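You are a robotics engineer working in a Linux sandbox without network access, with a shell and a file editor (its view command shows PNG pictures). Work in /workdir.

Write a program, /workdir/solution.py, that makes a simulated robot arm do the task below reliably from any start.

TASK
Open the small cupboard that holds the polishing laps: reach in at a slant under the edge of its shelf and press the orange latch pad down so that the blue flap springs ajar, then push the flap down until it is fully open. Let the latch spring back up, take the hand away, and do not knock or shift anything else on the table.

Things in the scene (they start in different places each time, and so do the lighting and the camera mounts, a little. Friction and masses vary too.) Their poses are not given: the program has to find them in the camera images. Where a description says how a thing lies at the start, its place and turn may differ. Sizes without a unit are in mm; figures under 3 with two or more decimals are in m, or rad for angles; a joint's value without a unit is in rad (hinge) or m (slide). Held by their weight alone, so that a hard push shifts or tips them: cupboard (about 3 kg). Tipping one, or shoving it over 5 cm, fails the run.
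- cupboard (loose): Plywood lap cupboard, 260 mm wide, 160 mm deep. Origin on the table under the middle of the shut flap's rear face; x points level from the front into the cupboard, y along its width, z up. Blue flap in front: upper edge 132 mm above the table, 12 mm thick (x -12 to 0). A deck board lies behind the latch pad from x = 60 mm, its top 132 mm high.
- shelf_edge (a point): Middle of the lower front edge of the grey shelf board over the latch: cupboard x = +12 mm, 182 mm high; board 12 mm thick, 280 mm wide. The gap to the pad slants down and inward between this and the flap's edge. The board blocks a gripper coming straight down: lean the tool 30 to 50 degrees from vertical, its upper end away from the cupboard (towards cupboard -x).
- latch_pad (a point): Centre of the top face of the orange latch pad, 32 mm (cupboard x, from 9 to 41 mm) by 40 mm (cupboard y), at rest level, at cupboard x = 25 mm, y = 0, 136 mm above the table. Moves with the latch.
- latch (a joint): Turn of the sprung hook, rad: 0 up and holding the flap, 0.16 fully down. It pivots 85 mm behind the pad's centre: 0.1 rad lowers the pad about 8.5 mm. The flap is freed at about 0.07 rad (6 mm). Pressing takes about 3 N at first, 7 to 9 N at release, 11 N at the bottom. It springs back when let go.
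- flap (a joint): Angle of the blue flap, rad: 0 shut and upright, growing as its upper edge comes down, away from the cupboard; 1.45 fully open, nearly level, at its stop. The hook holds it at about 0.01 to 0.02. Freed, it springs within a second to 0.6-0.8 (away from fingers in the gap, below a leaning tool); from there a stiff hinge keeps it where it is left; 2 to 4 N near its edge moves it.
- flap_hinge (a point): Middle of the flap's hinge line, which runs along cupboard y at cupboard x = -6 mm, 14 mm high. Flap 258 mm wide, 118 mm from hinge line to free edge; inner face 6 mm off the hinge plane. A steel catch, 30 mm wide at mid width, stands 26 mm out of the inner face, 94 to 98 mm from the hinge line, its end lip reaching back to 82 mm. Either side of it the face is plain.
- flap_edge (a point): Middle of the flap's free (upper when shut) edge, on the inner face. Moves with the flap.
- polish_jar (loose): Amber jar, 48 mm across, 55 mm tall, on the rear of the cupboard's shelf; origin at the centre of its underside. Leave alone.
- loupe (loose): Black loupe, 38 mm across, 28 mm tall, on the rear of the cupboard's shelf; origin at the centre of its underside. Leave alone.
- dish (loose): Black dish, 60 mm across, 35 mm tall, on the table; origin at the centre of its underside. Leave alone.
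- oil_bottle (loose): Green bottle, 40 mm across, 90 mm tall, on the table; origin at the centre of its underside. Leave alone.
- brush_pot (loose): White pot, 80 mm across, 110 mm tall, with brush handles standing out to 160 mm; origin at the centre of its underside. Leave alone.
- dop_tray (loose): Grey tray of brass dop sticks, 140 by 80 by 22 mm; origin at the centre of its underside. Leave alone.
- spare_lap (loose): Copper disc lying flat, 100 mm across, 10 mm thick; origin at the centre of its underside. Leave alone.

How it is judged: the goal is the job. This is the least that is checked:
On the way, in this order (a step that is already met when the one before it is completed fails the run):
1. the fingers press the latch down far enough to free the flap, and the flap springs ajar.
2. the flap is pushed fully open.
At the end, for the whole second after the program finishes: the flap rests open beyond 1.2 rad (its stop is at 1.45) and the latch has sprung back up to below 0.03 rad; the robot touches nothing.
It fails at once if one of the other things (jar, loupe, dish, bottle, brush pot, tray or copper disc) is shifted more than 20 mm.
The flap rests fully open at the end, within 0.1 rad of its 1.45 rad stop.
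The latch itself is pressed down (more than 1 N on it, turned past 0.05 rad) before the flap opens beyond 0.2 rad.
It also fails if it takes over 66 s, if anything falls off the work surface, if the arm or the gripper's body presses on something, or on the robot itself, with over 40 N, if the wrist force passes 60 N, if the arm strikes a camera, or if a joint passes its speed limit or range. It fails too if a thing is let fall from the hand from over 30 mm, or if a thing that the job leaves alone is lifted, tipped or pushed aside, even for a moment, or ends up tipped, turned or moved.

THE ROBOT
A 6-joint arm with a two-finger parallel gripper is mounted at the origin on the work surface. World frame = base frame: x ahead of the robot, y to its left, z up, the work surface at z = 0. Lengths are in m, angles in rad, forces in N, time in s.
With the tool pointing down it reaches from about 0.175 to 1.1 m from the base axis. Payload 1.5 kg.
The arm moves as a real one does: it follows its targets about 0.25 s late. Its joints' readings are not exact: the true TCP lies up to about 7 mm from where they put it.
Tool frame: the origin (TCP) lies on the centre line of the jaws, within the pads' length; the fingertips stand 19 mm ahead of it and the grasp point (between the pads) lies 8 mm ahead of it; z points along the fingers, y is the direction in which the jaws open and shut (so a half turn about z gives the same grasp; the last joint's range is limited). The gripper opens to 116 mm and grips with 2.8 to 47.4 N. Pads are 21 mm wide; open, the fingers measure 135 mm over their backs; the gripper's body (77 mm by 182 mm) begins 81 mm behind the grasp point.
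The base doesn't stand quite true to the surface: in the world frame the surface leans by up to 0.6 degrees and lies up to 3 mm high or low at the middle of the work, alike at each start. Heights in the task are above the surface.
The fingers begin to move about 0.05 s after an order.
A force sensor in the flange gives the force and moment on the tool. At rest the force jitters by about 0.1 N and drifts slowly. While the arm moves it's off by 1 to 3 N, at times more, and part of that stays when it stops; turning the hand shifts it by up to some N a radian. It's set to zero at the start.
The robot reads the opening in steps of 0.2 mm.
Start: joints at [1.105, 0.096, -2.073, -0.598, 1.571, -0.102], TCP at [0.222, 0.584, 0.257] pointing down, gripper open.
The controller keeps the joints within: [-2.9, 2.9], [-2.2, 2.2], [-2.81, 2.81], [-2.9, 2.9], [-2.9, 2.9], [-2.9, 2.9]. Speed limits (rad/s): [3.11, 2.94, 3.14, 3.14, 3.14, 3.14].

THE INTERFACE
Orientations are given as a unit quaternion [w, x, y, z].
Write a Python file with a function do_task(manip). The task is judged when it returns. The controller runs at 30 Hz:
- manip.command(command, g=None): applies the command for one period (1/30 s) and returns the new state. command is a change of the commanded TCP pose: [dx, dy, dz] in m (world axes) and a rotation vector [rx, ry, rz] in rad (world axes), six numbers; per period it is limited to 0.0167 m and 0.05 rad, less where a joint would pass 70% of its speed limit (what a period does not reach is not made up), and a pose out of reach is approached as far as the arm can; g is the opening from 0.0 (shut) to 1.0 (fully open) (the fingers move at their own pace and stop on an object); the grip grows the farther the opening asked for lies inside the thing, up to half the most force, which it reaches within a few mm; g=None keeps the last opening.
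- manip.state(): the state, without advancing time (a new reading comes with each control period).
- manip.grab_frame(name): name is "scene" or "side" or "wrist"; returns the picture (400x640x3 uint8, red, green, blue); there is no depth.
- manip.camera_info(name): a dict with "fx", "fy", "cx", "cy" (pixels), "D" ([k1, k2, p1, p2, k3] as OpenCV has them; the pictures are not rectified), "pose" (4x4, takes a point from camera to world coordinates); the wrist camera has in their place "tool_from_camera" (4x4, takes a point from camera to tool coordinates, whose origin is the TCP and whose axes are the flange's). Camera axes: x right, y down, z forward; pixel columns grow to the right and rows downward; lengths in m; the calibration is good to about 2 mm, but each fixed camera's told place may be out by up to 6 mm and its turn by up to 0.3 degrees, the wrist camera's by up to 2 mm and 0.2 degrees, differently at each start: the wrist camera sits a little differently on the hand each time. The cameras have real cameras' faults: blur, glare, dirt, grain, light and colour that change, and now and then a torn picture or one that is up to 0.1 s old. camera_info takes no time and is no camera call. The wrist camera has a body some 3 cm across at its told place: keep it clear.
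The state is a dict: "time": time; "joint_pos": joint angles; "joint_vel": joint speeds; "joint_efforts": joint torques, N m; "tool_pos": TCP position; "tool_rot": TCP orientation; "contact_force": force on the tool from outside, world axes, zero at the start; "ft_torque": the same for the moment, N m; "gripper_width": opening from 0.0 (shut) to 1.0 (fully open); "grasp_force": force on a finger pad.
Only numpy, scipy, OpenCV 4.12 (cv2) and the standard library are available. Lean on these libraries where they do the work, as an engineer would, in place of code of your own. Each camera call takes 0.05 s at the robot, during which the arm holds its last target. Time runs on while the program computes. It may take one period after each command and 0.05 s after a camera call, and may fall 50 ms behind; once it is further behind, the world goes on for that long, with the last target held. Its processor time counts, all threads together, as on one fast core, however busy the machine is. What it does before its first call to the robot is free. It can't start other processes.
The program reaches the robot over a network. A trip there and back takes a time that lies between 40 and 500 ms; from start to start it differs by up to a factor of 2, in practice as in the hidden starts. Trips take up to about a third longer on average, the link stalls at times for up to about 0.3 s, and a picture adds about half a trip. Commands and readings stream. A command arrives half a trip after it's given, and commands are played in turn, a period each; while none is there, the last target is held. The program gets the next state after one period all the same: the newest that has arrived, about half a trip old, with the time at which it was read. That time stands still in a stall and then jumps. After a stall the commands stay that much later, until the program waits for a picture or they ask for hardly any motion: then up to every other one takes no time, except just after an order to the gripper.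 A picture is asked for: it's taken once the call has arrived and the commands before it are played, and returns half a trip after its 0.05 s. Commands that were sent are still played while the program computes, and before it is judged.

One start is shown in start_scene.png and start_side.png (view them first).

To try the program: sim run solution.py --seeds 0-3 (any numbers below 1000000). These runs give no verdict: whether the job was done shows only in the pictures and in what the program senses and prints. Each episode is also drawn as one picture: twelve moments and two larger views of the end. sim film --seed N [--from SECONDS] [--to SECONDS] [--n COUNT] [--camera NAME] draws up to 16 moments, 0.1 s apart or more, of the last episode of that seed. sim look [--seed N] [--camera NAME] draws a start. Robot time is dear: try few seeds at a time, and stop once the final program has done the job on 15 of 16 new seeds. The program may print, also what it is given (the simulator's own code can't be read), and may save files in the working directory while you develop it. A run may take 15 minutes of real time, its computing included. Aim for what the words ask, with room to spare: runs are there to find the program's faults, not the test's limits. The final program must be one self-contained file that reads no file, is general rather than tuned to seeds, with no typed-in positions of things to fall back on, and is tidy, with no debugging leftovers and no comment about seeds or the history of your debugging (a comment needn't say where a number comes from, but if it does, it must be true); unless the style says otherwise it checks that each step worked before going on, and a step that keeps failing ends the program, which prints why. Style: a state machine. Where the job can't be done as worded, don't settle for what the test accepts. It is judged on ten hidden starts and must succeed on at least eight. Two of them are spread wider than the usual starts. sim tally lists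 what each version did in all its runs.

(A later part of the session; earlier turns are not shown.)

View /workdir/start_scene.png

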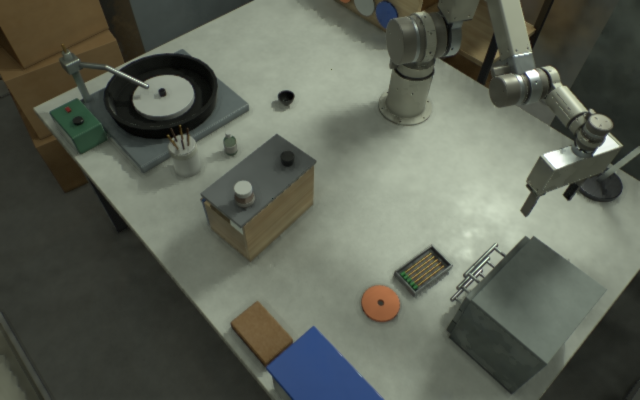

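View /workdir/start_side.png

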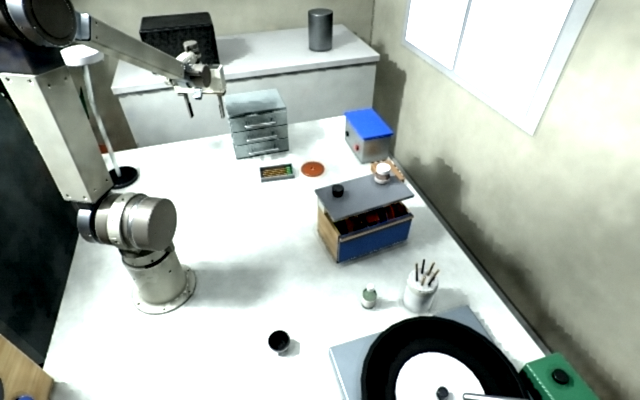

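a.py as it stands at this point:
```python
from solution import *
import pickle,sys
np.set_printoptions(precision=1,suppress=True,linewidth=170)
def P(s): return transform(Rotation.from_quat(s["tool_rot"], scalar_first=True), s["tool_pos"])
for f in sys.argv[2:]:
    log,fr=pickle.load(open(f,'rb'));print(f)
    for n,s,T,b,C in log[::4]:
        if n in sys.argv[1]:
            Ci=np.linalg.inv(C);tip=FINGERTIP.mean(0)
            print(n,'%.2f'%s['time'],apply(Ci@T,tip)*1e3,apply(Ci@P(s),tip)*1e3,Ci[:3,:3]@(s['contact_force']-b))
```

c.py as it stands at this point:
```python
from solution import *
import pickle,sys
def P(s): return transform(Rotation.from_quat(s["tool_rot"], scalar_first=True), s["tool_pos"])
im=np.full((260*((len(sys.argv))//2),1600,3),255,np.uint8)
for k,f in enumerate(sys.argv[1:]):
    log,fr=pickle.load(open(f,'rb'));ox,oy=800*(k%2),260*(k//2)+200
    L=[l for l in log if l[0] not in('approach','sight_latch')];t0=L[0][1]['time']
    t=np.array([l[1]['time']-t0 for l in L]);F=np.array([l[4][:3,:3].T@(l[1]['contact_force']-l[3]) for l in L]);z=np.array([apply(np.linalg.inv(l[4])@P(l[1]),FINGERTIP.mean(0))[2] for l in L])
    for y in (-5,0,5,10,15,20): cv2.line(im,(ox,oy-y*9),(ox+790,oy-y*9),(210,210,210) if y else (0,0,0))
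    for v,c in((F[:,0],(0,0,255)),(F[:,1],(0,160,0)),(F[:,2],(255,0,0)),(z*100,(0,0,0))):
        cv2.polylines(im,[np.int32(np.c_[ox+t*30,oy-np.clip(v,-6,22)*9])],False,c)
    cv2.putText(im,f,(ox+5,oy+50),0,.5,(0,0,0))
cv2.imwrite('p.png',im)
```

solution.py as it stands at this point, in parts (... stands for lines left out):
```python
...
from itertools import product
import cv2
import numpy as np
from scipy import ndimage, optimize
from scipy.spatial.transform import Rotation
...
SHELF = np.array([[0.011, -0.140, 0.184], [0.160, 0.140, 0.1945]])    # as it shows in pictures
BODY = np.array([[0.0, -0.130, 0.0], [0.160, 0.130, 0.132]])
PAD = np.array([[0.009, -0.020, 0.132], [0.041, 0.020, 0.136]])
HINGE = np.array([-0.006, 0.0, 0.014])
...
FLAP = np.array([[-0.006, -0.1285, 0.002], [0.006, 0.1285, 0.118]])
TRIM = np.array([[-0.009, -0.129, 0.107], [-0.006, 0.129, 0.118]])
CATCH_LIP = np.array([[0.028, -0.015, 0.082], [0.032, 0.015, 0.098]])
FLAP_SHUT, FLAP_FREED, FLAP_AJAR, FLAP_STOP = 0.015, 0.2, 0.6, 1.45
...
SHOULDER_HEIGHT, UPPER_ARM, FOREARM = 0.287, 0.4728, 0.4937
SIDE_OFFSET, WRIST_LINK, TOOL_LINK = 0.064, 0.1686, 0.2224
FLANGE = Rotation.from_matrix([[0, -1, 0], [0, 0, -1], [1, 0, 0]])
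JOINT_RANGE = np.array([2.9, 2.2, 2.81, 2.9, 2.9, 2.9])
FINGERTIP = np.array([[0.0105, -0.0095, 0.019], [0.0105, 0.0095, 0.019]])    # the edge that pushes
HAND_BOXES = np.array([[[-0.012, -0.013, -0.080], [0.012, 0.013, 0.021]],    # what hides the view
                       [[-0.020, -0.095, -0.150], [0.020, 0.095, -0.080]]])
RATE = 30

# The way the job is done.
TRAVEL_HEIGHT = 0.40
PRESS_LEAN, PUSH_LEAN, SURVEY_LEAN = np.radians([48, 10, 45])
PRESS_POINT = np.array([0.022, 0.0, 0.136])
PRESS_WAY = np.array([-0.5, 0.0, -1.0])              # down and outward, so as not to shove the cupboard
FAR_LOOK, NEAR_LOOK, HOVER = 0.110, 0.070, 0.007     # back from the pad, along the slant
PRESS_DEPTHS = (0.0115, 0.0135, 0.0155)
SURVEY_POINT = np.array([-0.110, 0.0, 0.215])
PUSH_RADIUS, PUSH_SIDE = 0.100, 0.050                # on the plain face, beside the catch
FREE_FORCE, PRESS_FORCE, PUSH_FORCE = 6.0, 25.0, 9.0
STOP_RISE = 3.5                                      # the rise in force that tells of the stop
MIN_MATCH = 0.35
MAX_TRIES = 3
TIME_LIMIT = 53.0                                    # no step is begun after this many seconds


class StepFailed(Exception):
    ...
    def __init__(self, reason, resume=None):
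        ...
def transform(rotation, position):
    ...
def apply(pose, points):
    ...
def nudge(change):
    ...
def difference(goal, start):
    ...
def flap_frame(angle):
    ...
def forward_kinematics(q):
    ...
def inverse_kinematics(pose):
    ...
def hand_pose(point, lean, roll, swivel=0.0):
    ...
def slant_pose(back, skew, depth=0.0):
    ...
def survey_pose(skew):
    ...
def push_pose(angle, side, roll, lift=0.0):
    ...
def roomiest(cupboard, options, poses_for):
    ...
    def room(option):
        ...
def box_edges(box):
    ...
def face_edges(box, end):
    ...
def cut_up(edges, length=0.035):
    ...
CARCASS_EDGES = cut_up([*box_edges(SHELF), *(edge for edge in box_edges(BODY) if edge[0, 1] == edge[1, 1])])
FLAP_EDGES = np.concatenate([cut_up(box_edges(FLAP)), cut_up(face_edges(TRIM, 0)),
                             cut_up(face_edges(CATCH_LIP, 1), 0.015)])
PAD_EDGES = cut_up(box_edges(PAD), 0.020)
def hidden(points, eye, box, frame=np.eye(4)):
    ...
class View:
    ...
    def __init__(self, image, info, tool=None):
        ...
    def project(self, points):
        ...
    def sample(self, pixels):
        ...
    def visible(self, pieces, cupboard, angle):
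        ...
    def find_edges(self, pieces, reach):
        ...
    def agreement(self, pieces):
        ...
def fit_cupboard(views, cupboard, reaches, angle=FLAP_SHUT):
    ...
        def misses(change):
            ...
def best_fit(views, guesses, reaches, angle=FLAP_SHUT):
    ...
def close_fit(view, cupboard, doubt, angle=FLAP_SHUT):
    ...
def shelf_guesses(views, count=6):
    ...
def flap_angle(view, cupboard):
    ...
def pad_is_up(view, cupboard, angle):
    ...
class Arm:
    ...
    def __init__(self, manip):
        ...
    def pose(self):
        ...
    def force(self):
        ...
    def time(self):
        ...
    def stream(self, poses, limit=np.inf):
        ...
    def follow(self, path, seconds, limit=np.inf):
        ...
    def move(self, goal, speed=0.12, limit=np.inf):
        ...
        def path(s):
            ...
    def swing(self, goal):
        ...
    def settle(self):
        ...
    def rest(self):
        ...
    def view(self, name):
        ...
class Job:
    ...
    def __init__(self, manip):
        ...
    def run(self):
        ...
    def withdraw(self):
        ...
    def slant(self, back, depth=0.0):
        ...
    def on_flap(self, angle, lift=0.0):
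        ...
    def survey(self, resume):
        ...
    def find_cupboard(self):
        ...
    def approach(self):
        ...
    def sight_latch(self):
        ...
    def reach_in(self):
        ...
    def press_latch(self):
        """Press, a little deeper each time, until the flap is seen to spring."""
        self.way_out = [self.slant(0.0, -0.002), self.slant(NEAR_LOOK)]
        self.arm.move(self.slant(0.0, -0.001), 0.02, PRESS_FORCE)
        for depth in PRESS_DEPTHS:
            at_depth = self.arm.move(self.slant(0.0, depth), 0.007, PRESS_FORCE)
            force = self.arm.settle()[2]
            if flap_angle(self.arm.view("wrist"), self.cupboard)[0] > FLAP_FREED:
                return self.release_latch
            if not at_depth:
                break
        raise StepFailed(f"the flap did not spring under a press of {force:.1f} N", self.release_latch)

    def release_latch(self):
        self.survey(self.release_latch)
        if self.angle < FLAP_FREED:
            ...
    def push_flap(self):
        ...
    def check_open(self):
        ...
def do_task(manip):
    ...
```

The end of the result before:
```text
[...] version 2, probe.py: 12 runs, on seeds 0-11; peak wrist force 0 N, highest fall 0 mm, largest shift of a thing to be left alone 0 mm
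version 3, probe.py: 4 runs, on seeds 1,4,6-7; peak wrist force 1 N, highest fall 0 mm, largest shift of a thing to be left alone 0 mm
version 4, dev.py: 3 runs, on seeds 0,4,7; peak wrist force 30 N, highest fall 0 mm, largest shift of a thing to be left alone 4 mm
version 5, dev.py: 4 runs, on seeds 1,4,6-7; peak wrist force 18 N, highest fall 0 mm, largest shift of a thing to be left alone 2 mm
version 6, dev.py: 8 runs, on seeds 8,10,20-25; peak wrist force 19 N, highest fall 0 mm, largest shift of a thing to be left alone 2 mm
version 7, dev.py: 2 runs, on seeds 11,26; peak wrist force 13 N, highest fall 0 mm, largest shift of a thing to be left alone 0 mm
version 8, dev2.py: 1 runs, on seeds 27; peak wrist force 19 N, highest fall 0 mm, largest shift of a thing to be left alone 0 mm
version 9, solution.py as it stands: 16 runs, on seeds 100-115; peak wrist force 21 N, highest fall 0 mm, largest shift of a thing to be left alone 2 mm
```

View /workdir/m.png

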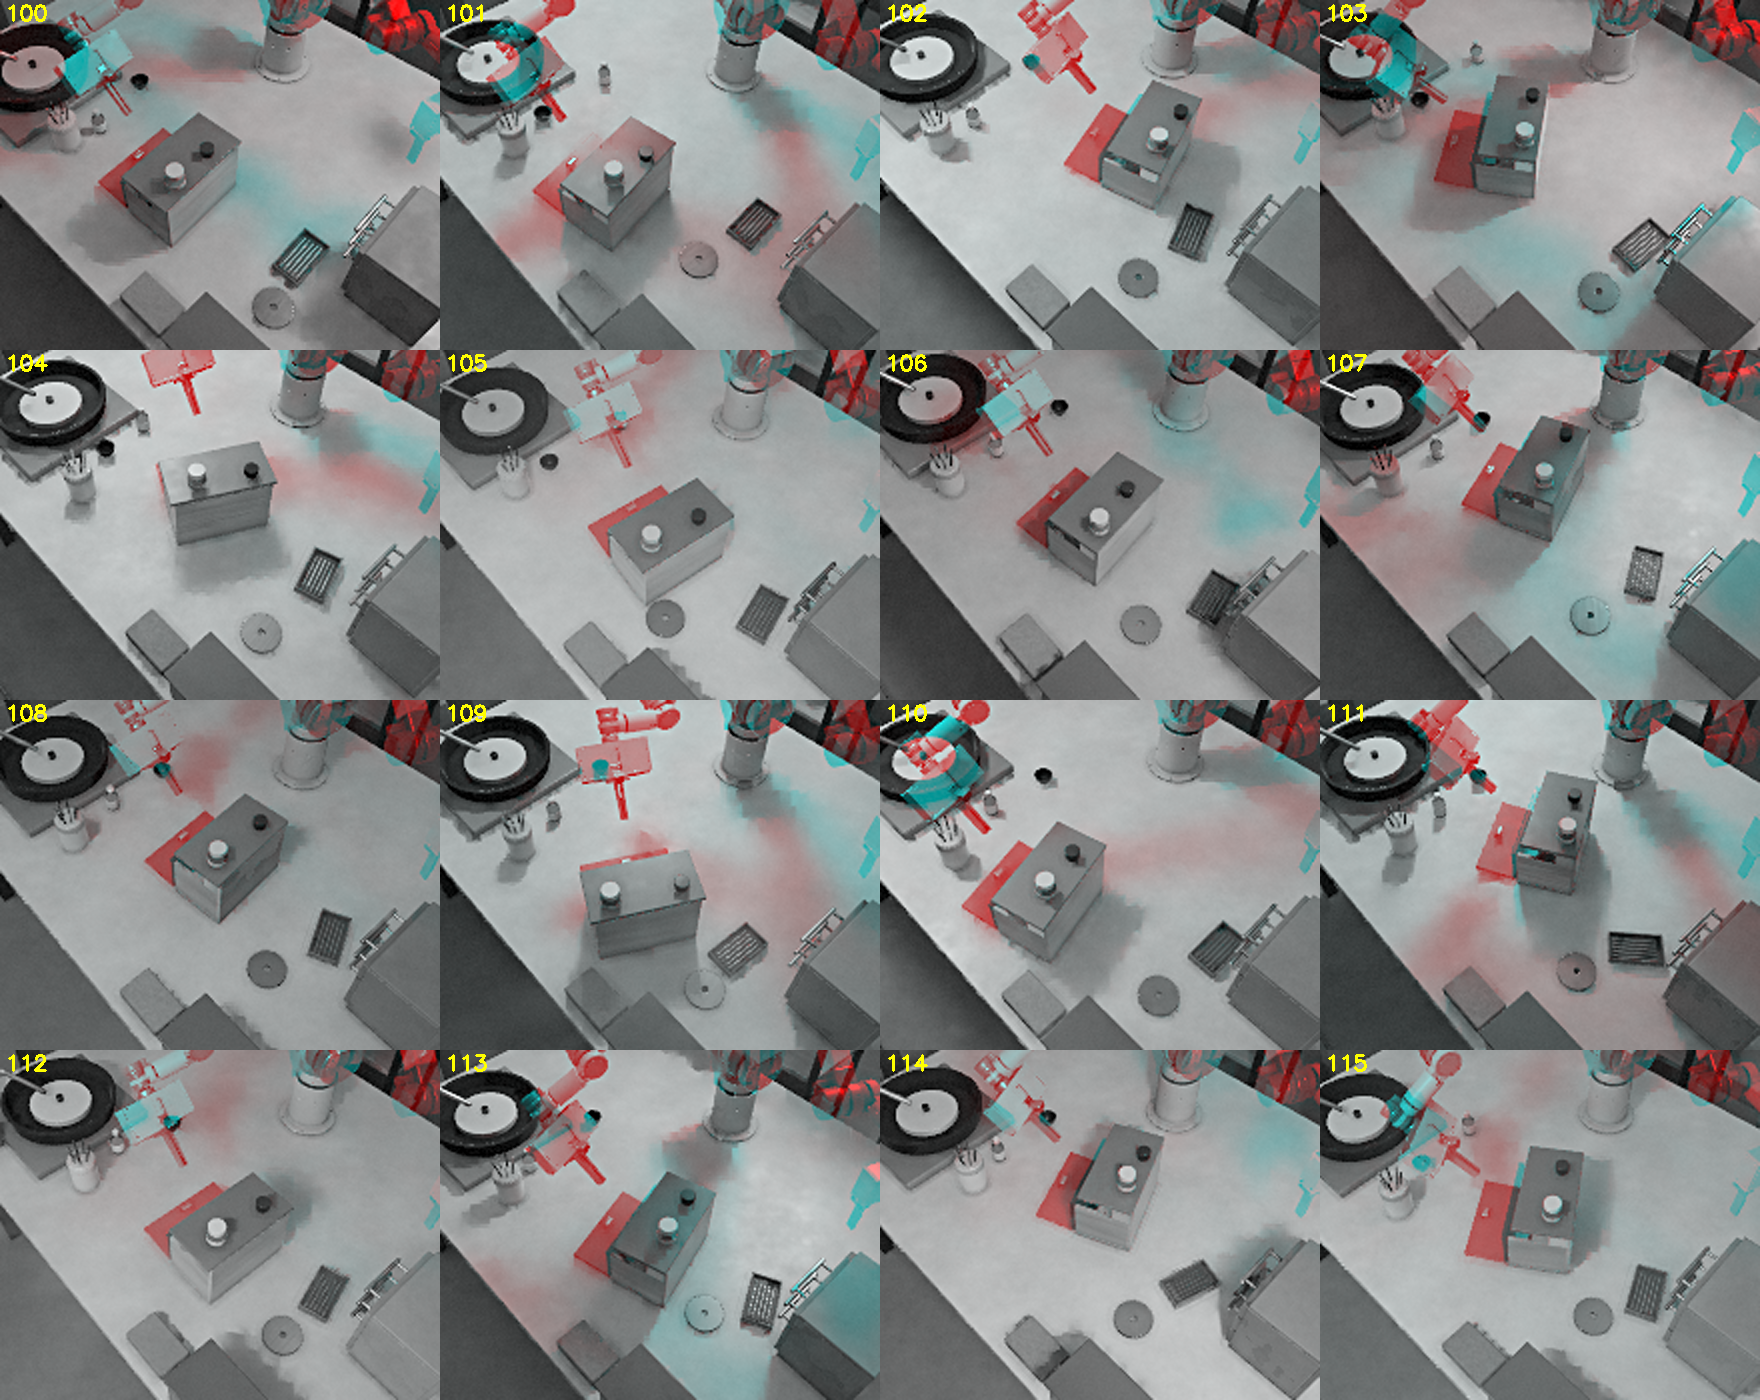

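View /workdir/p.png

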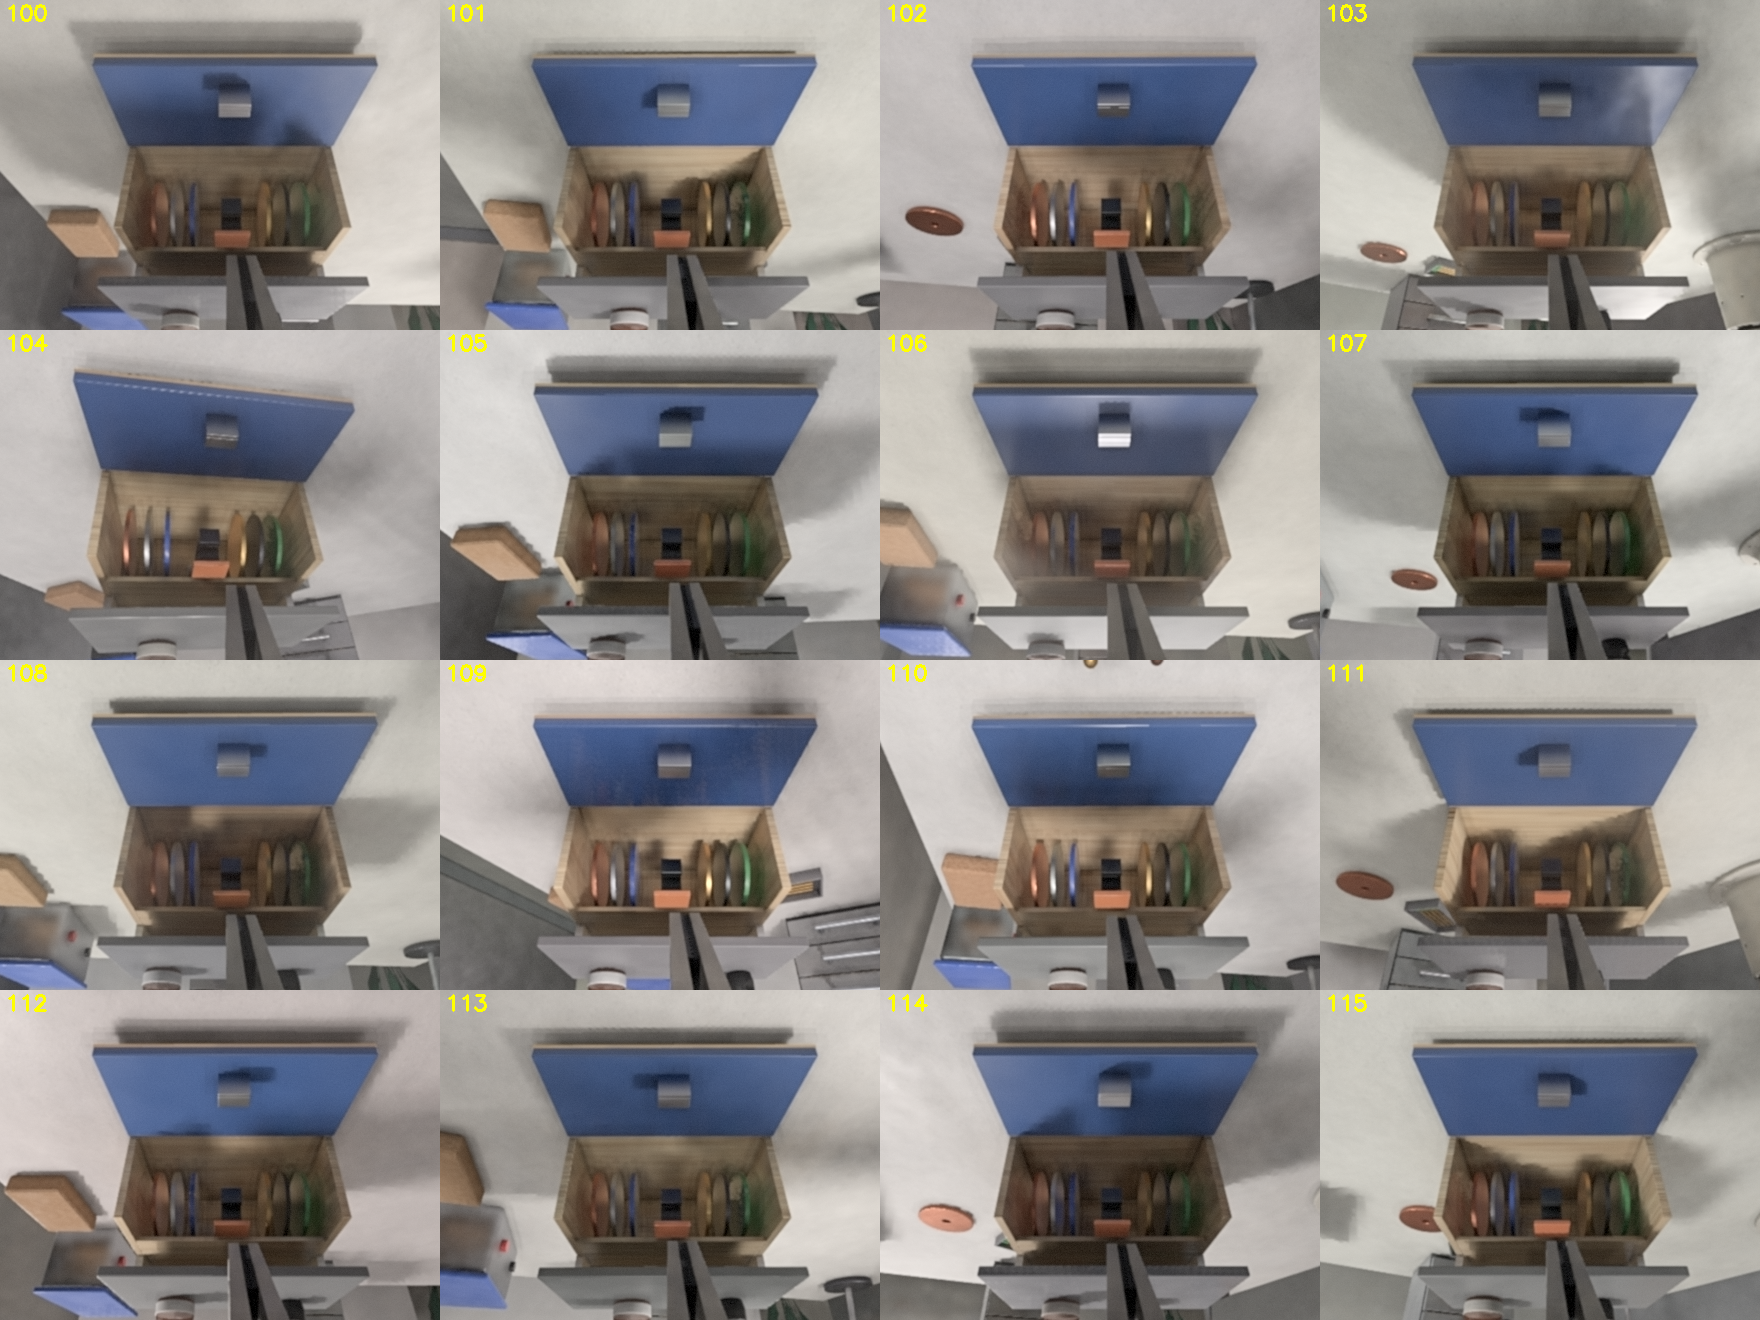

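```bash
cd /workdir; cat > s.py <<'E'
import cv2,glob,numpy as np
np.set_printoptions(precision=2,suppress=True,linewidth=170)
jar={100:(175,175),101:(172,175),102:(278,138),103:(205,132),104:(196,125),105:(211,187),106:(220,168),107:(225,121),108:(218,152),109:(170,192),110:(165,183),111:(247,127),112:(216,179),113:(227,177),114:(247,125),115:(233,156)}
for s,(u,v) in jar.items():
    im=cv2.imread(glob.glob(f'pics/film_*_{s}.png')[0],0).astype(np.float32);u=u//2+50;v=v//2+40
    T=[im[225*(k//4):,300*(k%4):][v-7:v+9,u-7:u+8].copy() for k in range(12)];o=[]
    for t in T[1:]:
        try:o.append(np.hypot(*cv2.findTransformECC(T[0],t,np.eye(2,3,dtype=np.float32),cv2.MOTION_TRANSLATION,(3,50,1e-4),None,3)[1][:,2])*4.2)
        except Exception:o.append(np.nan)
    print(s,np.array(o).round(1))
E
python3 s.py
```

```text
100 [1.  0.2 0.  0.  0.2 0.3 0.2 0.3 0.2 0.1 0.2]
101 [0.  1.5 0.3 0.1 1.6 1.8 1.7 1.5 1.5 1.6 1.9]
102 [0.1 0.8 0.1 0.1 1.  0.9 2.2 1.1 0.9 1.  1.1]
103 [0.6 0.6 0.7 0.6 1.  1.1 1.  1.1 1.1 1.1 1.2]
104 [0.2 2.  0.1 0.1 0.  0.1 1.9 0.3 0.3 0.4 0.1]
105 [0.1 0.1 0.  0.  0.7 0.5 0.6 0.6 0.6 0.6 0.5]
106 [0.  0.1 0.1 0.1 0.1 0.1 0.1 0.  0.1 0.1 0.1]
107 [1.5 1.1 1.6 1.7 2.9 2.8 2.4 2.8 2.9 2.9 2.7]
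108 [0.  0.  0.1 0.2 1.1 1.1 1.1 1.1 1.1 1.4 1.4]
109 [0.1 1.4 0.2 0.1 0.6 0.6 0.7 0.6 0.6 0.7 0.7]
110 [0.1 1.  0.1 0.2 1.  0.9 1.  1.  1.  1.  0.9]
111 [0.1 0.1 0.5 0.  0.9 1.6 2.2 1.4 1.4 2.1 1.6]
112 [0.1 0.1 0.  0.  0.1 0.  0.1 0.1 0.1 0.1 0. ]
113 [0.9 0.9 0.9 0.8 2.1 2.  2.4 2.1 2.2 2.2 2. ]
114 [0.1 0.1 0.1 0.1 1.  1.1 1.1 1.1 1.1 1.  1.1]
115 [0.2 0.1 0.2 0.1 2.5 2.4 2.4 2.3 2.2 2.4 2.3]
```

```bash
cd /workdir; cp solution.py old/v9.py; python3 - <<'E'
s=open('solution.py').read()
def rep(a,b,n=1):
    global s
    assert s.count(a)==n,(a,s.count(a))
    s=s.replace(a,b)
rep("PRESS_DEPTHS = (0.0115, 0.0135, 0.0155)\n","""PRESS_DEPTHS = (0.012, 0.014, 0.016)
PRESS_SPEED = 0.004
GIVE_RATE, GIVE_MOST = 0.0008, 0.005                 # yielding to drag on the pad: m/s per N, and m
""")
rep('''        """Press, a little deeper each time, until the flap is seen to spring."""
        self.way_out = [self.slant(0.0, -0.002), self.slant(NEAR_LOOK)]
        self.arm.move(self.slant(0.0, -0.001), 0.02, PRESS_FORCE)
        for depth in PRESS_DEPTHS:
            at_depth = self.arm.move(self.slant(0.0, depth), 0.007, PRESS_FORCE)
''','''        """Press, a little deeper each time, until the flap is seen to spring."""
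        give = np.zeros(6)

        def sink(start, end):
            """Poses down into the pad that yield sideways, as friction would drag the cupboard."""
            for depth in np.arange(start, end, PRESS_SPEED / RATE):
                give[:2] += GIVE_RATE / RATE * self.arm.force()[:2]
                give[:2] *= GIVE_MOST / max(np.linalg.norm(give), GIVE_MOST)
                yield nudge(give) @ self.slant(0.0, depth)

        self.way_out = [self.slant(HOVER), self.slant(NEAR_LOOK)]
        self.arm.move(self.slant(0.0, -PRESS_CLEARANCE), 0.01, PRESS_FORCE)
        for start, end in zip((-PRESS_CLEARANCE, *PRESS_DEPTHS), PRESS_DEPTHS):
            at_depth = self.arm.stream(sink(start, end), PRESS_FORCE)
''')
rep("PRESS_SPEED = 0.004\n","PRESS_CLEARANCE, PRESS_SPEED = 0.002, 0.004          # the press begins this far above the pad\n")
rep("PRESS_POINT = np.array([0.022,","PRESS_POINT = np.array([0.021,")
rep("PRESS_WAY = np.array([-0.5, 0.0, -1.0])              # down and outward, so as not to shove the cupboard","PRESS_WAY = np.array([-0.35, 0.0, -1.0])             # the pad swings outward as it sinks")
open('solution.py','w').write(s)
E
mv d/r_* old/; cat solution.py hook.py > dev.py; sim run dev.py --seeds 115,113,101,27 | grep -v drawn; sim tally | tail -1; sed -i 's/oy=800\*(k%2),260\*(k\/\/2)+200/oy=800*(k%2),260*(k\/\/2)+140/; s/np.clip(v,-6,22)/np.clip(v,-13,15)/; s/(-5,0,5,10,15,20)/(-10,-5,0,5,10,15)/' c.py; python3 c.py d/r_*; python3 a.py press_latch d/r_251165.pkl
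```

View /workdir/p.png

```text
seed 115: ran (38.55 s, 1.74 s of it while the program computed)
  peaks (forces smoothed over 0.04 s; joint_speed as a share of its limit): {'wrist_N': 26.98, 'joint_speed': 0.29}
  printed:
    Done: the flap rests at 1.44 rad and the hand is clear.
    0.0 find_cupboard  fit 0.61 yaw 2.16 
    0.9 approach [529.9 115.6 131.7] 
    7.9 sight_latch [529.9 115.6 131.7] fit 0.63 yaw 2.15 fit 0.64 yaw 2.15 fit 0.62 yaw 2.15 fit 0.62 yaw 2.15 
    11.0 reach_in [522.7 125.  127. ] F[-0.3  0.6  0.5] 
    13.9 press_latch [522.7 125.  127. ] F[-4.6  2.9 25.5] a=0.725(0.34) 
    19.1 release_latch [ 17.4  -1.4 125. ] a=0.738(0.60) fit 0.60 yaw 2.15 fit 0.59 yaw 2.15 a=0.738(0.60) 
    22.8 push_flap [522.9 125.3 127.1] F[ 2.8 -0.   1.2] F[ 2.1 -0.9  1.5] 
    32.7 check_open [-103.6   50.1   35.7] a=1.438(0.55) fit 0.58 yaw 2.15 fit 0.56 yaw 2.15 a=1.438(0.54) up True | rolls [0. 0.] 0.05
    d/r_279594.pkl
seed 113: ran (37.97 s, 1.72 s of it while the program computed)
  peaks (forces smoothed over 0.04 s; joint_speed as a share of its limit): {'wrist_N': 16.16, 'joint_speed': 0.24}
  printed:
    Done: the flap rests at 1.45 rad and the hand is clear.
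    0.0 find_cupboard  fit 0.64 yaw 1.86 
    0.9 approach [569.2 166.9 132.1] 
    7.9 sight_latch [569.2 166.9 132.1] fit 0.64 yaw 1.85 fit 0.64 yaw 1.85 fit 0.64 yaw 1.85 fit 0.64 yaw 1.85 
    10.7 reach_in [570.  163.9 127.3] F[0. 0. 0.] 
    13.6 press_latch [570.  163.9 127.3] F[-7.1  0.3 14.2] a=0.725(0.33) 
    18.7 release_latch [ 17.2  -0.8 124.6] a=0.725(0.50) fit 0.63 yaw 1.85 fit 0.62 yaw 1.85 a=0.725(0.52) 
    22.3 push_flap [570.2 163.8 127.4] F[ 0.2 -0.   3.5] F[ 2.5 -1.1  1.6] 
    32.2 check_open [-103.7   50.    35.8] a=1.438(0.52) fit 0.63 yaw 1.85 fit 0.63 yaw 1.85 a=1.450(0.56) up True | rolls [0. 0.] 0.05
    d/r_265127.pkl
seed 101: ran (41.07 s, 1.74 s of it while the program computed)
  peaks (forces smoothed over 0.04 s; joint_speed as a share of its limit): {'wrist_N': 12.73, 'joint_speed': 0.24}
  printed:
    Done: the flap rests at 1.44 rad and the hand is clear.
    0.0 find_cupboard  fit 0.59 yaw 1.75 
    1.0 approach [643.3  69.4 130.8] 
    8.5 sight_latch [643.3  69.4 130.8] fit 0.62 yaw 1.73 fit 0.63 yaw 1.73 fit 0.61 yaw 1.74 fit 0.61 yaw 1.74 
    11.6 reach_in [639.7  70.  129.8] F[-0.   0.2  0.2] 
    14.6 press_latch [639.7  70.  129.8] F[-5.5  0.5 11.5] a=0.700(0.36) 
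    19.9 release_latch [ 17.5  -0.1 123.3] a=0.750(0.68) fit 0.61 yaw 1.73 fit 0.60 yaw 1.73 a=0.750(0.65) 
    23.6 push_flap [639.7  69.8 129.8] F[-2.5  0.   1.5] F[ 2.5 -0.7  1.6] 
    35.1 check_open [-104.3   50.    32.9] a=1.438(0.55) fit 0.60 yaw 1.73 fit 0.60 yaw 1.73 a=1.438(0.55) up True | rolls [0. 0.] 0.05
    d/r_286725.pkl
seed 27: ran (39.18 s, 1.6 s of it while the program computed)
  peaks (forces smoothed over 0.04 s; joint_speed as a share of its limit): {'wrist_N': 17.94, 'joint_speed': 0.21}
  printed:
    Done: the flap rests at 1.45 rad and the hand is clear.
    0.0 find_cupboard  fit 0.57 yaw 1.23 
    0.9 approach [495.3 108.4 127.9] 
    8.6 sight_latch [495.3 108.4 127.9] fit 0.62 yaw 1.24 fit 0.62 yaw 1.24 fit 0.59 yaw 1.24 fit 0.59 yaw 1.24 
    11.5 reach_in [491.1 105.3 128.7] F[-0.1 -0.3  0.1] 
    14.4 press_latch [491.1 105.3 128.7] F[-2.6  5.3 16.8] a=0.650(0.41) 
    19.7 release_latch [ 13.    0.2 123.4] a=0.650(0.51) fit 0.60 yaw 1.23 fit 0.61 yaw 1.23 a=0.650(0.52) 
    23.4 push_flap [491.3 105.2 128.9] F[-1.4  0.2  0.1] F[ 2.9 -1.5  1.9] 
    33.4 check_open [-103.9  -49.7   35.4] a=1.450(0.60) fit 0.61 yaw 1.23 fit 0.61 yaw 1.23 a=1.450(0.59) up True | rolls [0. 0.] -0.05
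    d/r_251165.pkl
4 run
The program as it stands hasn't run.
d/r_251165.pkl
press_latch 14.52 [ 15.8  -0.  140.7] [ 15.9   1.3 139.8] [-0.   0.2 -0. ]
press_latch 14.65 [ 16.5  -0.  140.4] [ 16.    1.3 139.8] [ 0.2  0.3 -0.3]
press_latch 14.78 [ 17.8  -0.  139.8] [ 16.1   1.3 139.7] [0.1 0.1 0. ]
press_latch 14.92 [ 19.3  -0.  139.1] [ 16.7   1.  139.7] [ 0.1  0.3 -0.1]
press_latch 15.05 [ 20.8  -0.  138.4] [ 17.8   0.3 139.6] [-0.3  0.2  0. ]
press_latch 15.18 [ 21.6  -0.  138. ] [ 19.2   0.2 139.1] [-1.3  0.6  1. ]
press_latch 15.32 [ 21.5   0.1 137.9] [ 20.4  -0.2 138.8] [-5.2  1.9  4.2]
press_latch 15.45 [ 20.7   0.3 137.3] [ 21.1  -0.5 138.6] [-6.7  2.7  5.9]
press_latch 15.57 [ 19.8   0.5 136.8] [ 21.3  -0.6 138.3] [-7.7  2.7  6. ]
press_latch 15.72 [ 18.9   0.8 136.3] [ 21.3  -0.6 138.1] [-7.3  1.9  6.3]
press_latch 15.85 [ 17.9   1.  135.7] [ 21.3  -0.6 138.1] [-7.7  2.1  6.2]
press_latch 15.98 [ 16.9   1.2 135.2] [ 21.3  -0.6 138.1] [-7.1  2.4  6.4]
press_latch 16.12 [ 16.    1.5 134.6] [ 21.3  -0.6 138.1] [-7.2  2.7  6.1]
press_latch 16.25 [ 15.6   1.6 134.1] [ 21.   -0.8 138.1] [-2.4  3.9  3.3]
press_latch 16.38 [ 15.5   1.8 133.6] [ 19.8  -1.2 137.7] [2.4 1.5 2.3]
press_latch 16.52 [ 15.6   2.  133. ] [ 17.9  -1.3 136.8] [ 2.8 -0.3  2.5]
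press_latch 16.65 [ 15.7   2.  132.5] [ 16.6  -0.4 135.3] [ 2.2 -2.9  3.9]
press_latch 16.78 [ 15.8   1.6 132. ] [ 15.9   0.4 134.1] [ 1.7 -4.5  4.9]
press_latch 16.92 [ 15.7   1.1 131.5] [ 15.7   0.7 133.2] [-0.4 -6.3  6. ]
press_latch 17.05 [ 15.5   0.4 130.9] [ 15.5   0.9 132.2] [-2.3 -7.1  7.4]
press_latch 17.18 [ 15.   -0.3 130.4] [ 15.4   0.8 131.5] [-3.2 -6.6  8.3]
press_latch 17.32 [ 14.5  -1.1 129.9] [ 15.1   0.9 130.6] [-2.9 -7.1  8.3]
press_latch 17.45 [ 14.   -1.8 129.4] [ 14.7   0.9 129.7] [-2.  -8.1  8.2]
press_latch 17.58 [ 14.1  -2.5 128.8] [ 14.4   1.  128.8] [-0.  -7.9  7.9]
press_latch 17.72 [ 14.4  -3.1 128.3] [ 14.    1.2 127.9] [ 0.3 -8.4  7.7]
press_latch 17.85 [ 14.6  -3.5 127.8] [ 13.9   0.9 127. ] [-2.3 -5.5  9.1]
press_latch 17.98 [ 14.5  -3.7 127.3] [ 13.8   0.8 126.2] [-5.9 -3.3 10. ]
press_latch 18.07 [ 14.1  -3.5 126.7] [ 13.8   0.7 125.7] [-8.1 -2.4 10.9]
press_latch 18.25 [ 13.7  -3.2 126.2] [ 13.6   0.6 124.7] [-9.7 -1.4 12. ]
press_latch 18.38 [ 13.3  -2.9 125.6] [ 13.5   0.6 124.3] [-9.2 -1.3 11.8]
press_latch 18.52 [ 12.9  -2.5 125.1] [ 13.4   0.6 124.1] [-8.2 -1.  11.7]
press_latch 18.65 [ 12.5  -2.3 124.6] [ 13.2   0.6 123.8] [-5.6 -0.8 11.3]
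press_latch 19.12 [ 12.3  -2.2 124.2] [ 13.    0.2 123.5] [-2.8  4.4 16.1]
press_latch 19.26 [ 12.3  -2.2 124.2] [ 13.    0.2 123.4] [-2.5  4.9 16.7]
press_latch 19.39 [ 12.3  -2.2 124.2] [ 13.    0.2 123.4] [-2.6  5.4 16.6]
```

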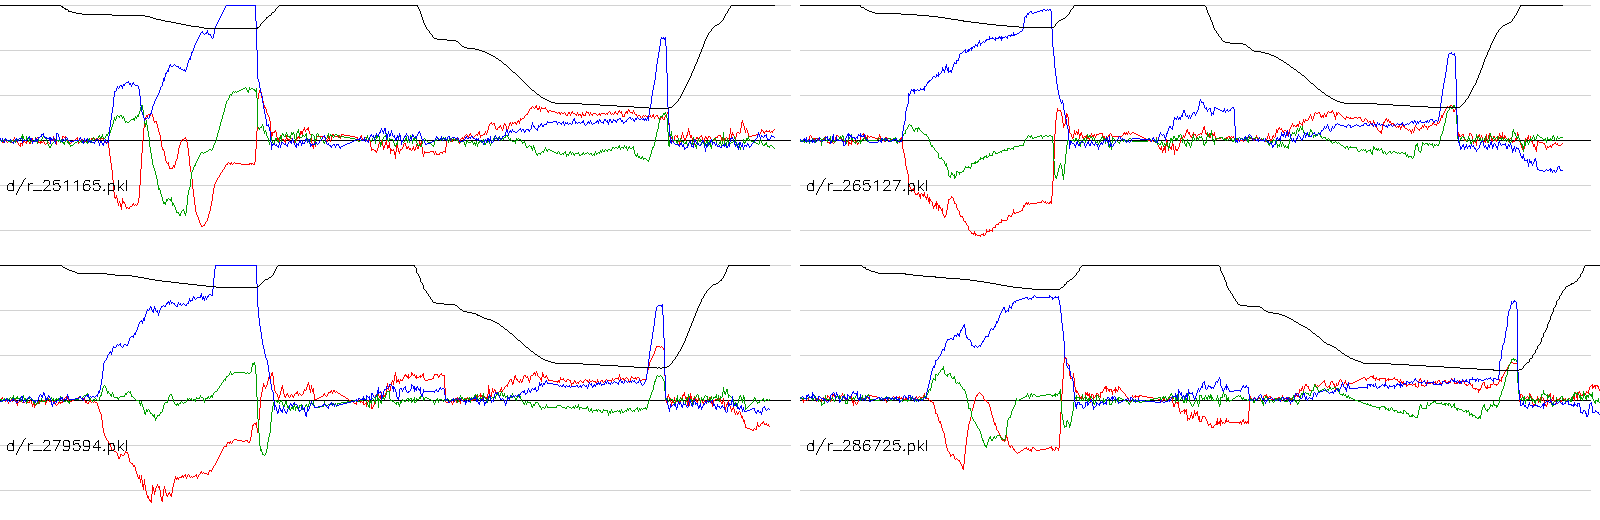

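```bash
cd /workdir; sim tally | tail -2; python3 - <<'E'
s=open('solution.py').read()
def rep(a,b,n=1):
    global s
    assert s.count(a)==n,(a,s.count(a))
    s=s.replace(a,b)
rep("(0.012, 0.014, 0.016)","(0.0095, 0.0115, 0.0135, 0.0155)")
rep("6.0, 25.0, 9.0","6.0, 21.0, 9.0")
rep("give = np.zeros(6)","give = 0.0")
rep('''yield sideways, as friction would drag the cupboard."""
''','''yield outward, or friction would drag the cupboard."""
            nonlocal give
''')
rep('''                give[:2] += GIVE_RATE / RATE * self.arm.force()[:2]
                give[:2] *= GIVE_MOST / max(np.linalg.norm(give), GIVE_MOST)
                yield nudge(give) @ self.slant(0.0, depth)
''','''                give = np.clip(give + GIVE_RATE / RATE * (self.arm.force() @ inward), -GIVE_MOST, 0.0)
                yield nudge([*give * inward, 0, 0, 0]) @ self.slant(0.0, depth)
''')
rep("give = 0.0\n","inward, give = self.cupboard[:3, 0], 0.0\n")
open('solution.py','w').write(s)
E
rm d/r_*; cat solution.py hook.py > dev.py; sim run dev.py --seeds 115,113,23,22 | grep -v drawn | grep -E "seed|peaks|Done|Try|Giv|latch \["; sim tally | tail -2; python3 c.py d/r_*
```

View /workdir/p.png

```text
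version 10, dev.py: 4 runs, on seeds 27,101,113,115; peak wrist force 27 N, highest fall 0 mm, largest shift of a thing to be left alone 1 mm
The program as it stands hasn't run.
seed 115: ran (37.82 s, 1.66 s of it while the program computed)
  peaks (forces smoothed over 0.04 s; joint_speed as a share of its limit): {'wrist_N': 15.97, 'joint_speed': 0.29}
    Done: the flap rests at 1.44 rad and the hand is clear.
    7.9 sight_latch [529.9 115.6 131.7] fit 0.63 yaw 2.15 fit 0.64 yaw 2.15 fit 0.62 yaw 2.15 fit 0.62 yaw 2.15 
    13.9 press_latch [522.7 125.  127. ] F[-8.9 -1.2 11.8] a=0.713(0.38) 
    18.5 release_latch [ 17.8  -1.2 126.2] a=0.738(0.60) fit 0.60 yaw 2.15 fit 0.59 yaw 2.15 a=0.738(0.59) 
seed 113: ran (37.55 s, 1.78 s of it while the program computed)
  peaks (forces smoothed over 0.04 s; joint_speed as a share of its limit): {'wrist_N': 12.27, 'joint_speed': 0.24}
    Done: the flap rests at 1.45 rad and the hand is clear.
    7.9 sight_latch [569.2 166.9 132.1] fit 0.64 yaw 1.85 fit 0.64 yaw 1.85 fit 0.64 yaw 1.85 fit 0.64 yaw 1.85 
    13.7 press_latch [570.  163.9 127.3] F[-5.2 -1.6 10.1] a=0.688(0.38) 
    18.2 release_latch [ 17.9  -0.7 127.3] a=0.725(0.51) fit 0.63 yaw 1.85 fit 0.63 yaw 1.84 a=0.725(0.51) 
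seed 23: ran (40.6 s, 1.78 s of it while the program computed)
  peaks (forces smoothed over 0.04 s; joint_speed as a share of its limit): {'wrist_N': 12.45, 'joint_speed': 0.2}
    Done: the flap rests at 1.45 rad and the hand is clear.
    8.4 sight_latch [623.7 144.5 128.1] fit 0.64 yaw 1.49 fit 0.64 yaw 1.49 fit 0.63 yaw 1.49 fit 0.63 yaw 1.49 
    14.6 press_latch [626.6 141.3 130. ] F[-3.9 -3.1  8.7] a=0.625(0.39) 
    19.2 release_latch [ 14.4   0.  126.1] a=0.750(0.57) fit 0.60 yaw 1.49 fit 0.59 yaw 1.48 a=0.750(0.57) 
seed 22: ran (40.69 s, 1.8 s of it while the program computed)
  peaks (forces smoothed over 0.04 s; joint_speed as a share of its limit): {'wrist_N': 15.8, 'joint_speed': 0.3}
    Done: the flap rests at 1.46 rad and the hand is clear.
    9.0 sight_latch [543.8 -43.1 131.4] fit 0.64 yaw 1.99 fit 0.65 yaw 1.99 fit 0.63 yaw 2.00 fit 0.63 yaw 1.99 
    15.1 press_latch [542.  -48.1 129.9] F[-6.3  1.2 10.7] a=0.688(0.35) 
    19.8 release_latch [ 17.5  -0.5 125.9] a=0.738(0.60) fit 0.65 yaw 2.00 fit 0.65 yaw 1.99 a=0.750(0.57) 
version 11, dev.py: 4 runs, on seeds 22-23,113,115; peak wrist force 16 N, highest fall 0 mm, largest shift of a thing to be left alone 1 mm
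The program as it stands hasn't run.
```

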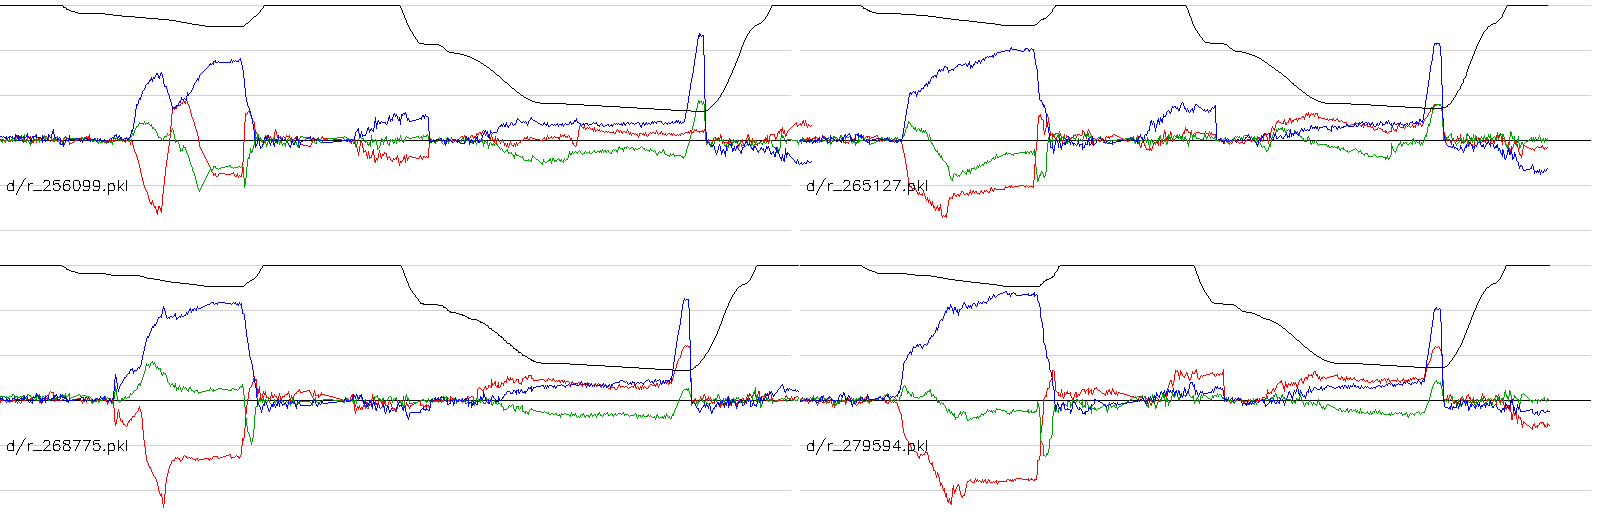

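```bash
cd /workdir; python3 -m pyflakes solution.py; sim run solution.py --seeds 200-207 | grep -v -E "drawn|printed"; sim run solution.py --seeds 208-215 | grep -v -E "drawn|printed"; sim tally | tail -1
python3 - <<'E'
import cv2,glob,numpy as np
F=sorted(glob.glob('pics/film_*_2[01][0-9].png'),key=lambda f:f[-7:]);A=[]
for f in F:
    im=cv2.imread(f);a=im[0:225,0:300];b=im[450:675,900:1200]
    g=lambda x:cv2.cvtColor(x,cv2.COLOR_BGR2GRAY)
    o=cv2.resize(np.dstack([g(b),g(b),g(a)])[40:215,50:270],(264,210),interpolation=cv2.INTER_CUBIC)
    x=np.hstack([o,cv2.resize(im[675:,:600][:330,120:480],(230,210))]);cv2.putText(x,f[-7:-4],(5,20),0,.7,(0,255,255),2);A.append(x)
cv2.imwrite('m.png',np.vstack([np.hstack(A[k:k+4]) for k in range(0,16,4)]))
E
```

View /workdir/m.png

```text
seed 200: ran (38.58 s, 1.6 s of it while the program computed)
  peaks (forces smoothed over 0.04 s; joint_speed as a share of its limit): {'wrist_N': 11.94, 'joint_speed': 0.2}
    Done: the flap rests at 1.44 rad and the hand is clear.
seed 201: ran (39.87 s, 1.65 s of it while the program computed)
  peaks (forces smoothed over 0.04 s; joint_speed as a share of its limit): {'wrist_N': 12.92, 'joint_speed': 0.24}
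    Done: the flap rests at 1.44 rad and the hand is clear.
seed 202: ran (39.56 s, 1.56 s of it while the program computed)
  peaks (forces smoothed over 0.04 s; joint_speed as a share of its limit): {'wrist_N': 13.76, 'joint_speed': 0.23}
    Done: the flap rests at 1.46 rad and the hand is clear.
seed 203: ran (37.45 s, 1.65 s of it while the program computed)
  peaks (forces smoothed over 0.04 s; joint_speed as a share of its limit): {'wrist_N': 14.73, 'joint_speed': 0.26}
    Done: the flap rests at 1.45 rad and the hand is clear.
seed 204: ran (39.77 s, 1.57 s of it while the program computed)
  peaks (forces smoothed over 0.04 s; joint_speed as a share of its limit): {'wrist_N': 12.04, 'joint_speed': 0.23}
    Done: the flap rests at 1.45 rad and the hand is clear.
seed 205: ran (39.04 s, 1.59 s of it while the program computed)
  peaks (forces smoothed over 0.04 s; joint_speed as a share of its limit): {'wrist_N': 11.34, 'joint_speed': 0.2}
    Done: the flap rests at 1.45 rad and the hand is clear.
seed 206: ran (38.95 s, 1.93 s of it while the program computed)
  peaks (forces smoothed over 0.04 s; joint_speed as a share of its limit): {'wrist_N': 11.42, 'joint_speed': 0.21}
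    Done: the flap rests at 1.45 rad and the hand is clear.
seed 207: ran (40.11 s, 1.69 s of it while the program computed)
  peaks (forces smoothed over 0.04 s; joint_speed as a share of its limit): {'wrist_N': 14.95, 'joint_speed': 0.22}
    Done: the flap rests at 1.45 rad and the hand is clear.
8 run
seed 208: ran (39.26 s, 1.97 s of it while the program computed)
  peaks (forces smoothed over 0.04 s; joint_speed as a share of its limit): {'wrist_N': 10.98, 'joint_speed': 0.2}
    Done: the flap rests at 1.44 rad and the hand is clear.
seed 209: ran (39.64 s, 1.91 s of it while the program computed)
  peaks (forces smoothed over 0.04 s; joint_speed as a share of its limit): {'wrist_N': 12.16, 'joint_speed': 0.29}
    Done: the flap rests at 1.46 rad and the hand is clear.
seed 210: ran (38.48 s, 1.62 s of it while the program computed)
  peaks (forces smoothed over 0.04 s; joint_speed as a share of its limit): {'wrist_N': 12.63, 'joint_speed': 0.2}
    Done: the flap rests at 1.44 rad and the hand is clear.
seed 211: ran (38.84 s, 1.79 s of it while the program computed)
  peaks (forces smoothed over 0.04 s; joint_speed as a share of its limit): {'wrist_N': 11.95, 'joint_speed': 0.21}
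    Done: the flap rests at 1.46 rad and the hand is clear.
seed 212: ran (41.43 s, 1.47 s of it while the program computed)
  peaks (forces smoothed over 0.04 s; joint_speed as a share of its limit): {'wrist_N': 13.44, 'joint_speed': 0.3}
    Done: the flap rests at 1.45 rad and the hand is clear.
seed 213: ran (40.92 s, 1.75 s of it while the program computed)
  peaks (forces smoothed over 0.04 s; joint_speed as a share of its limit): {'wrist_N': 13.43, 'joint_speed': 0.22}
    Done: the flap rests at 1.45 rad and the hand is clear.
seed 214: ran (40.23 s, 1.77 s of it while the program computed)
  peaks (forces smoothed over 0.04 s; joint_speed as a share of its limit): {'wrist_N': 13.62, 'joint_speed': 0.26}
    Done: the flap rests at 1.44 rad and the hand is clear.
seed 215: ran (39.35 s, 1.74 s of it while the program computed)
  peaks (forces smoothed over 0.04 s; joint_speed as a share of its limit): {'wrist_N': 13.0, 'joint_speed': 0.26}
    Done: the flap rests at 1.45 rad and the hand is clear.
8 run
version 12, solution.py as it stands: 16 runs, on seeds 200-215; peak wrist force 15 N, highest fall 0 mm, largest shift of a thing to be left alone 0 mm
```

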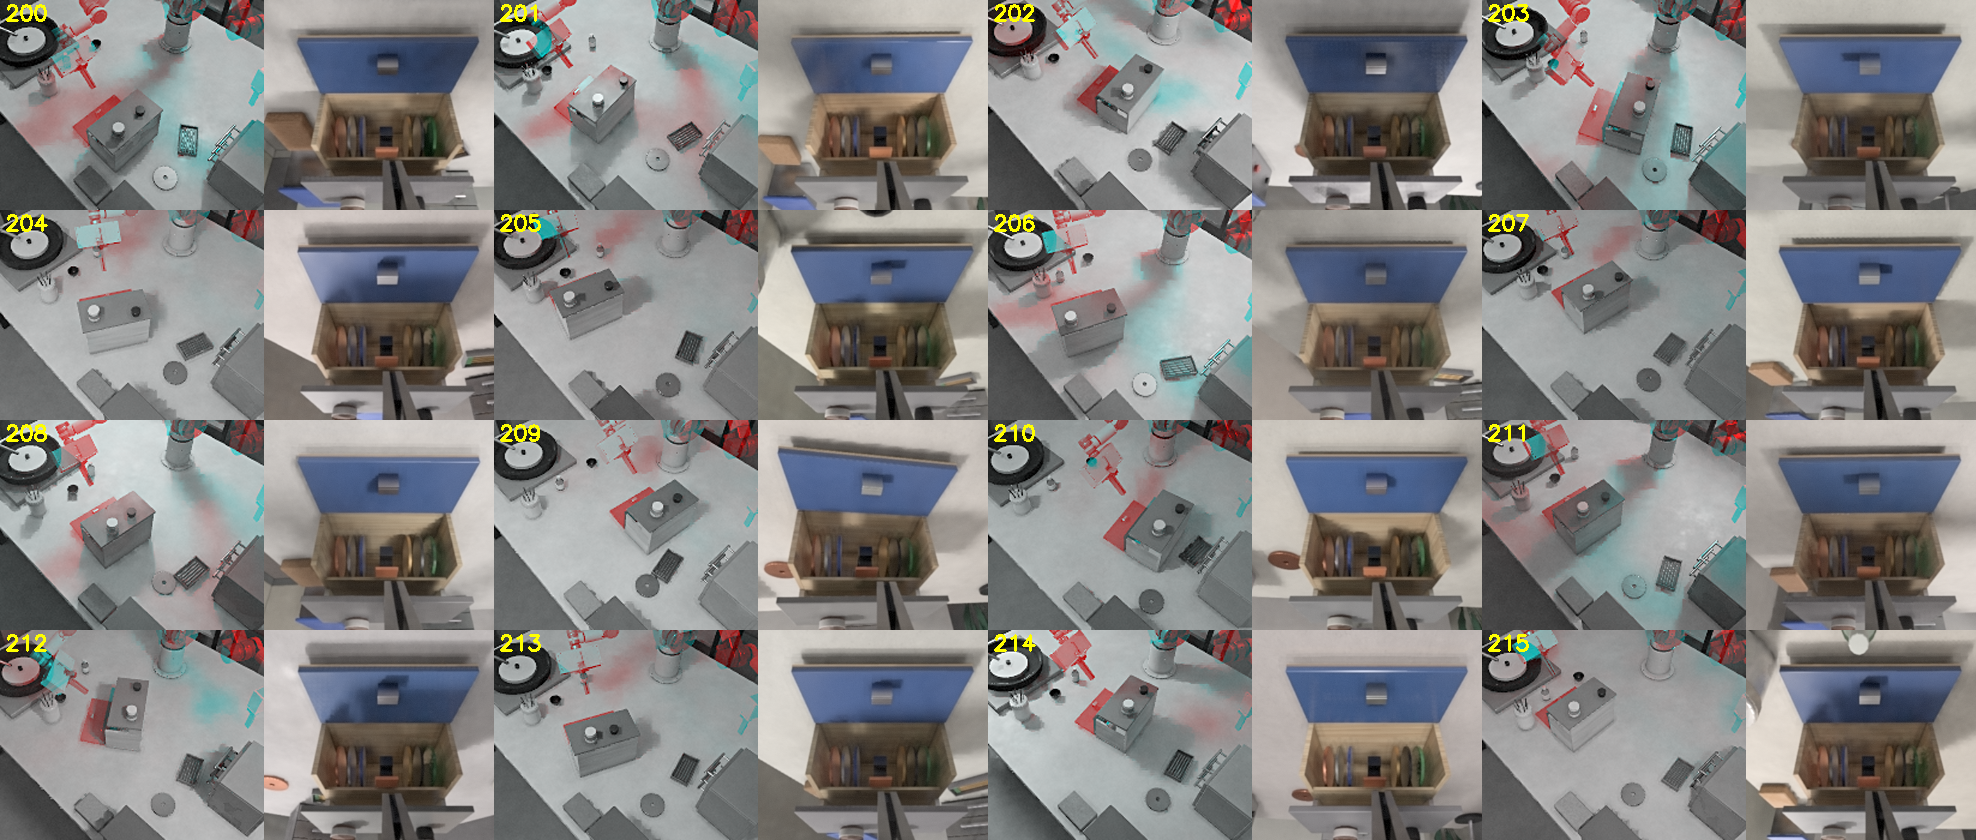

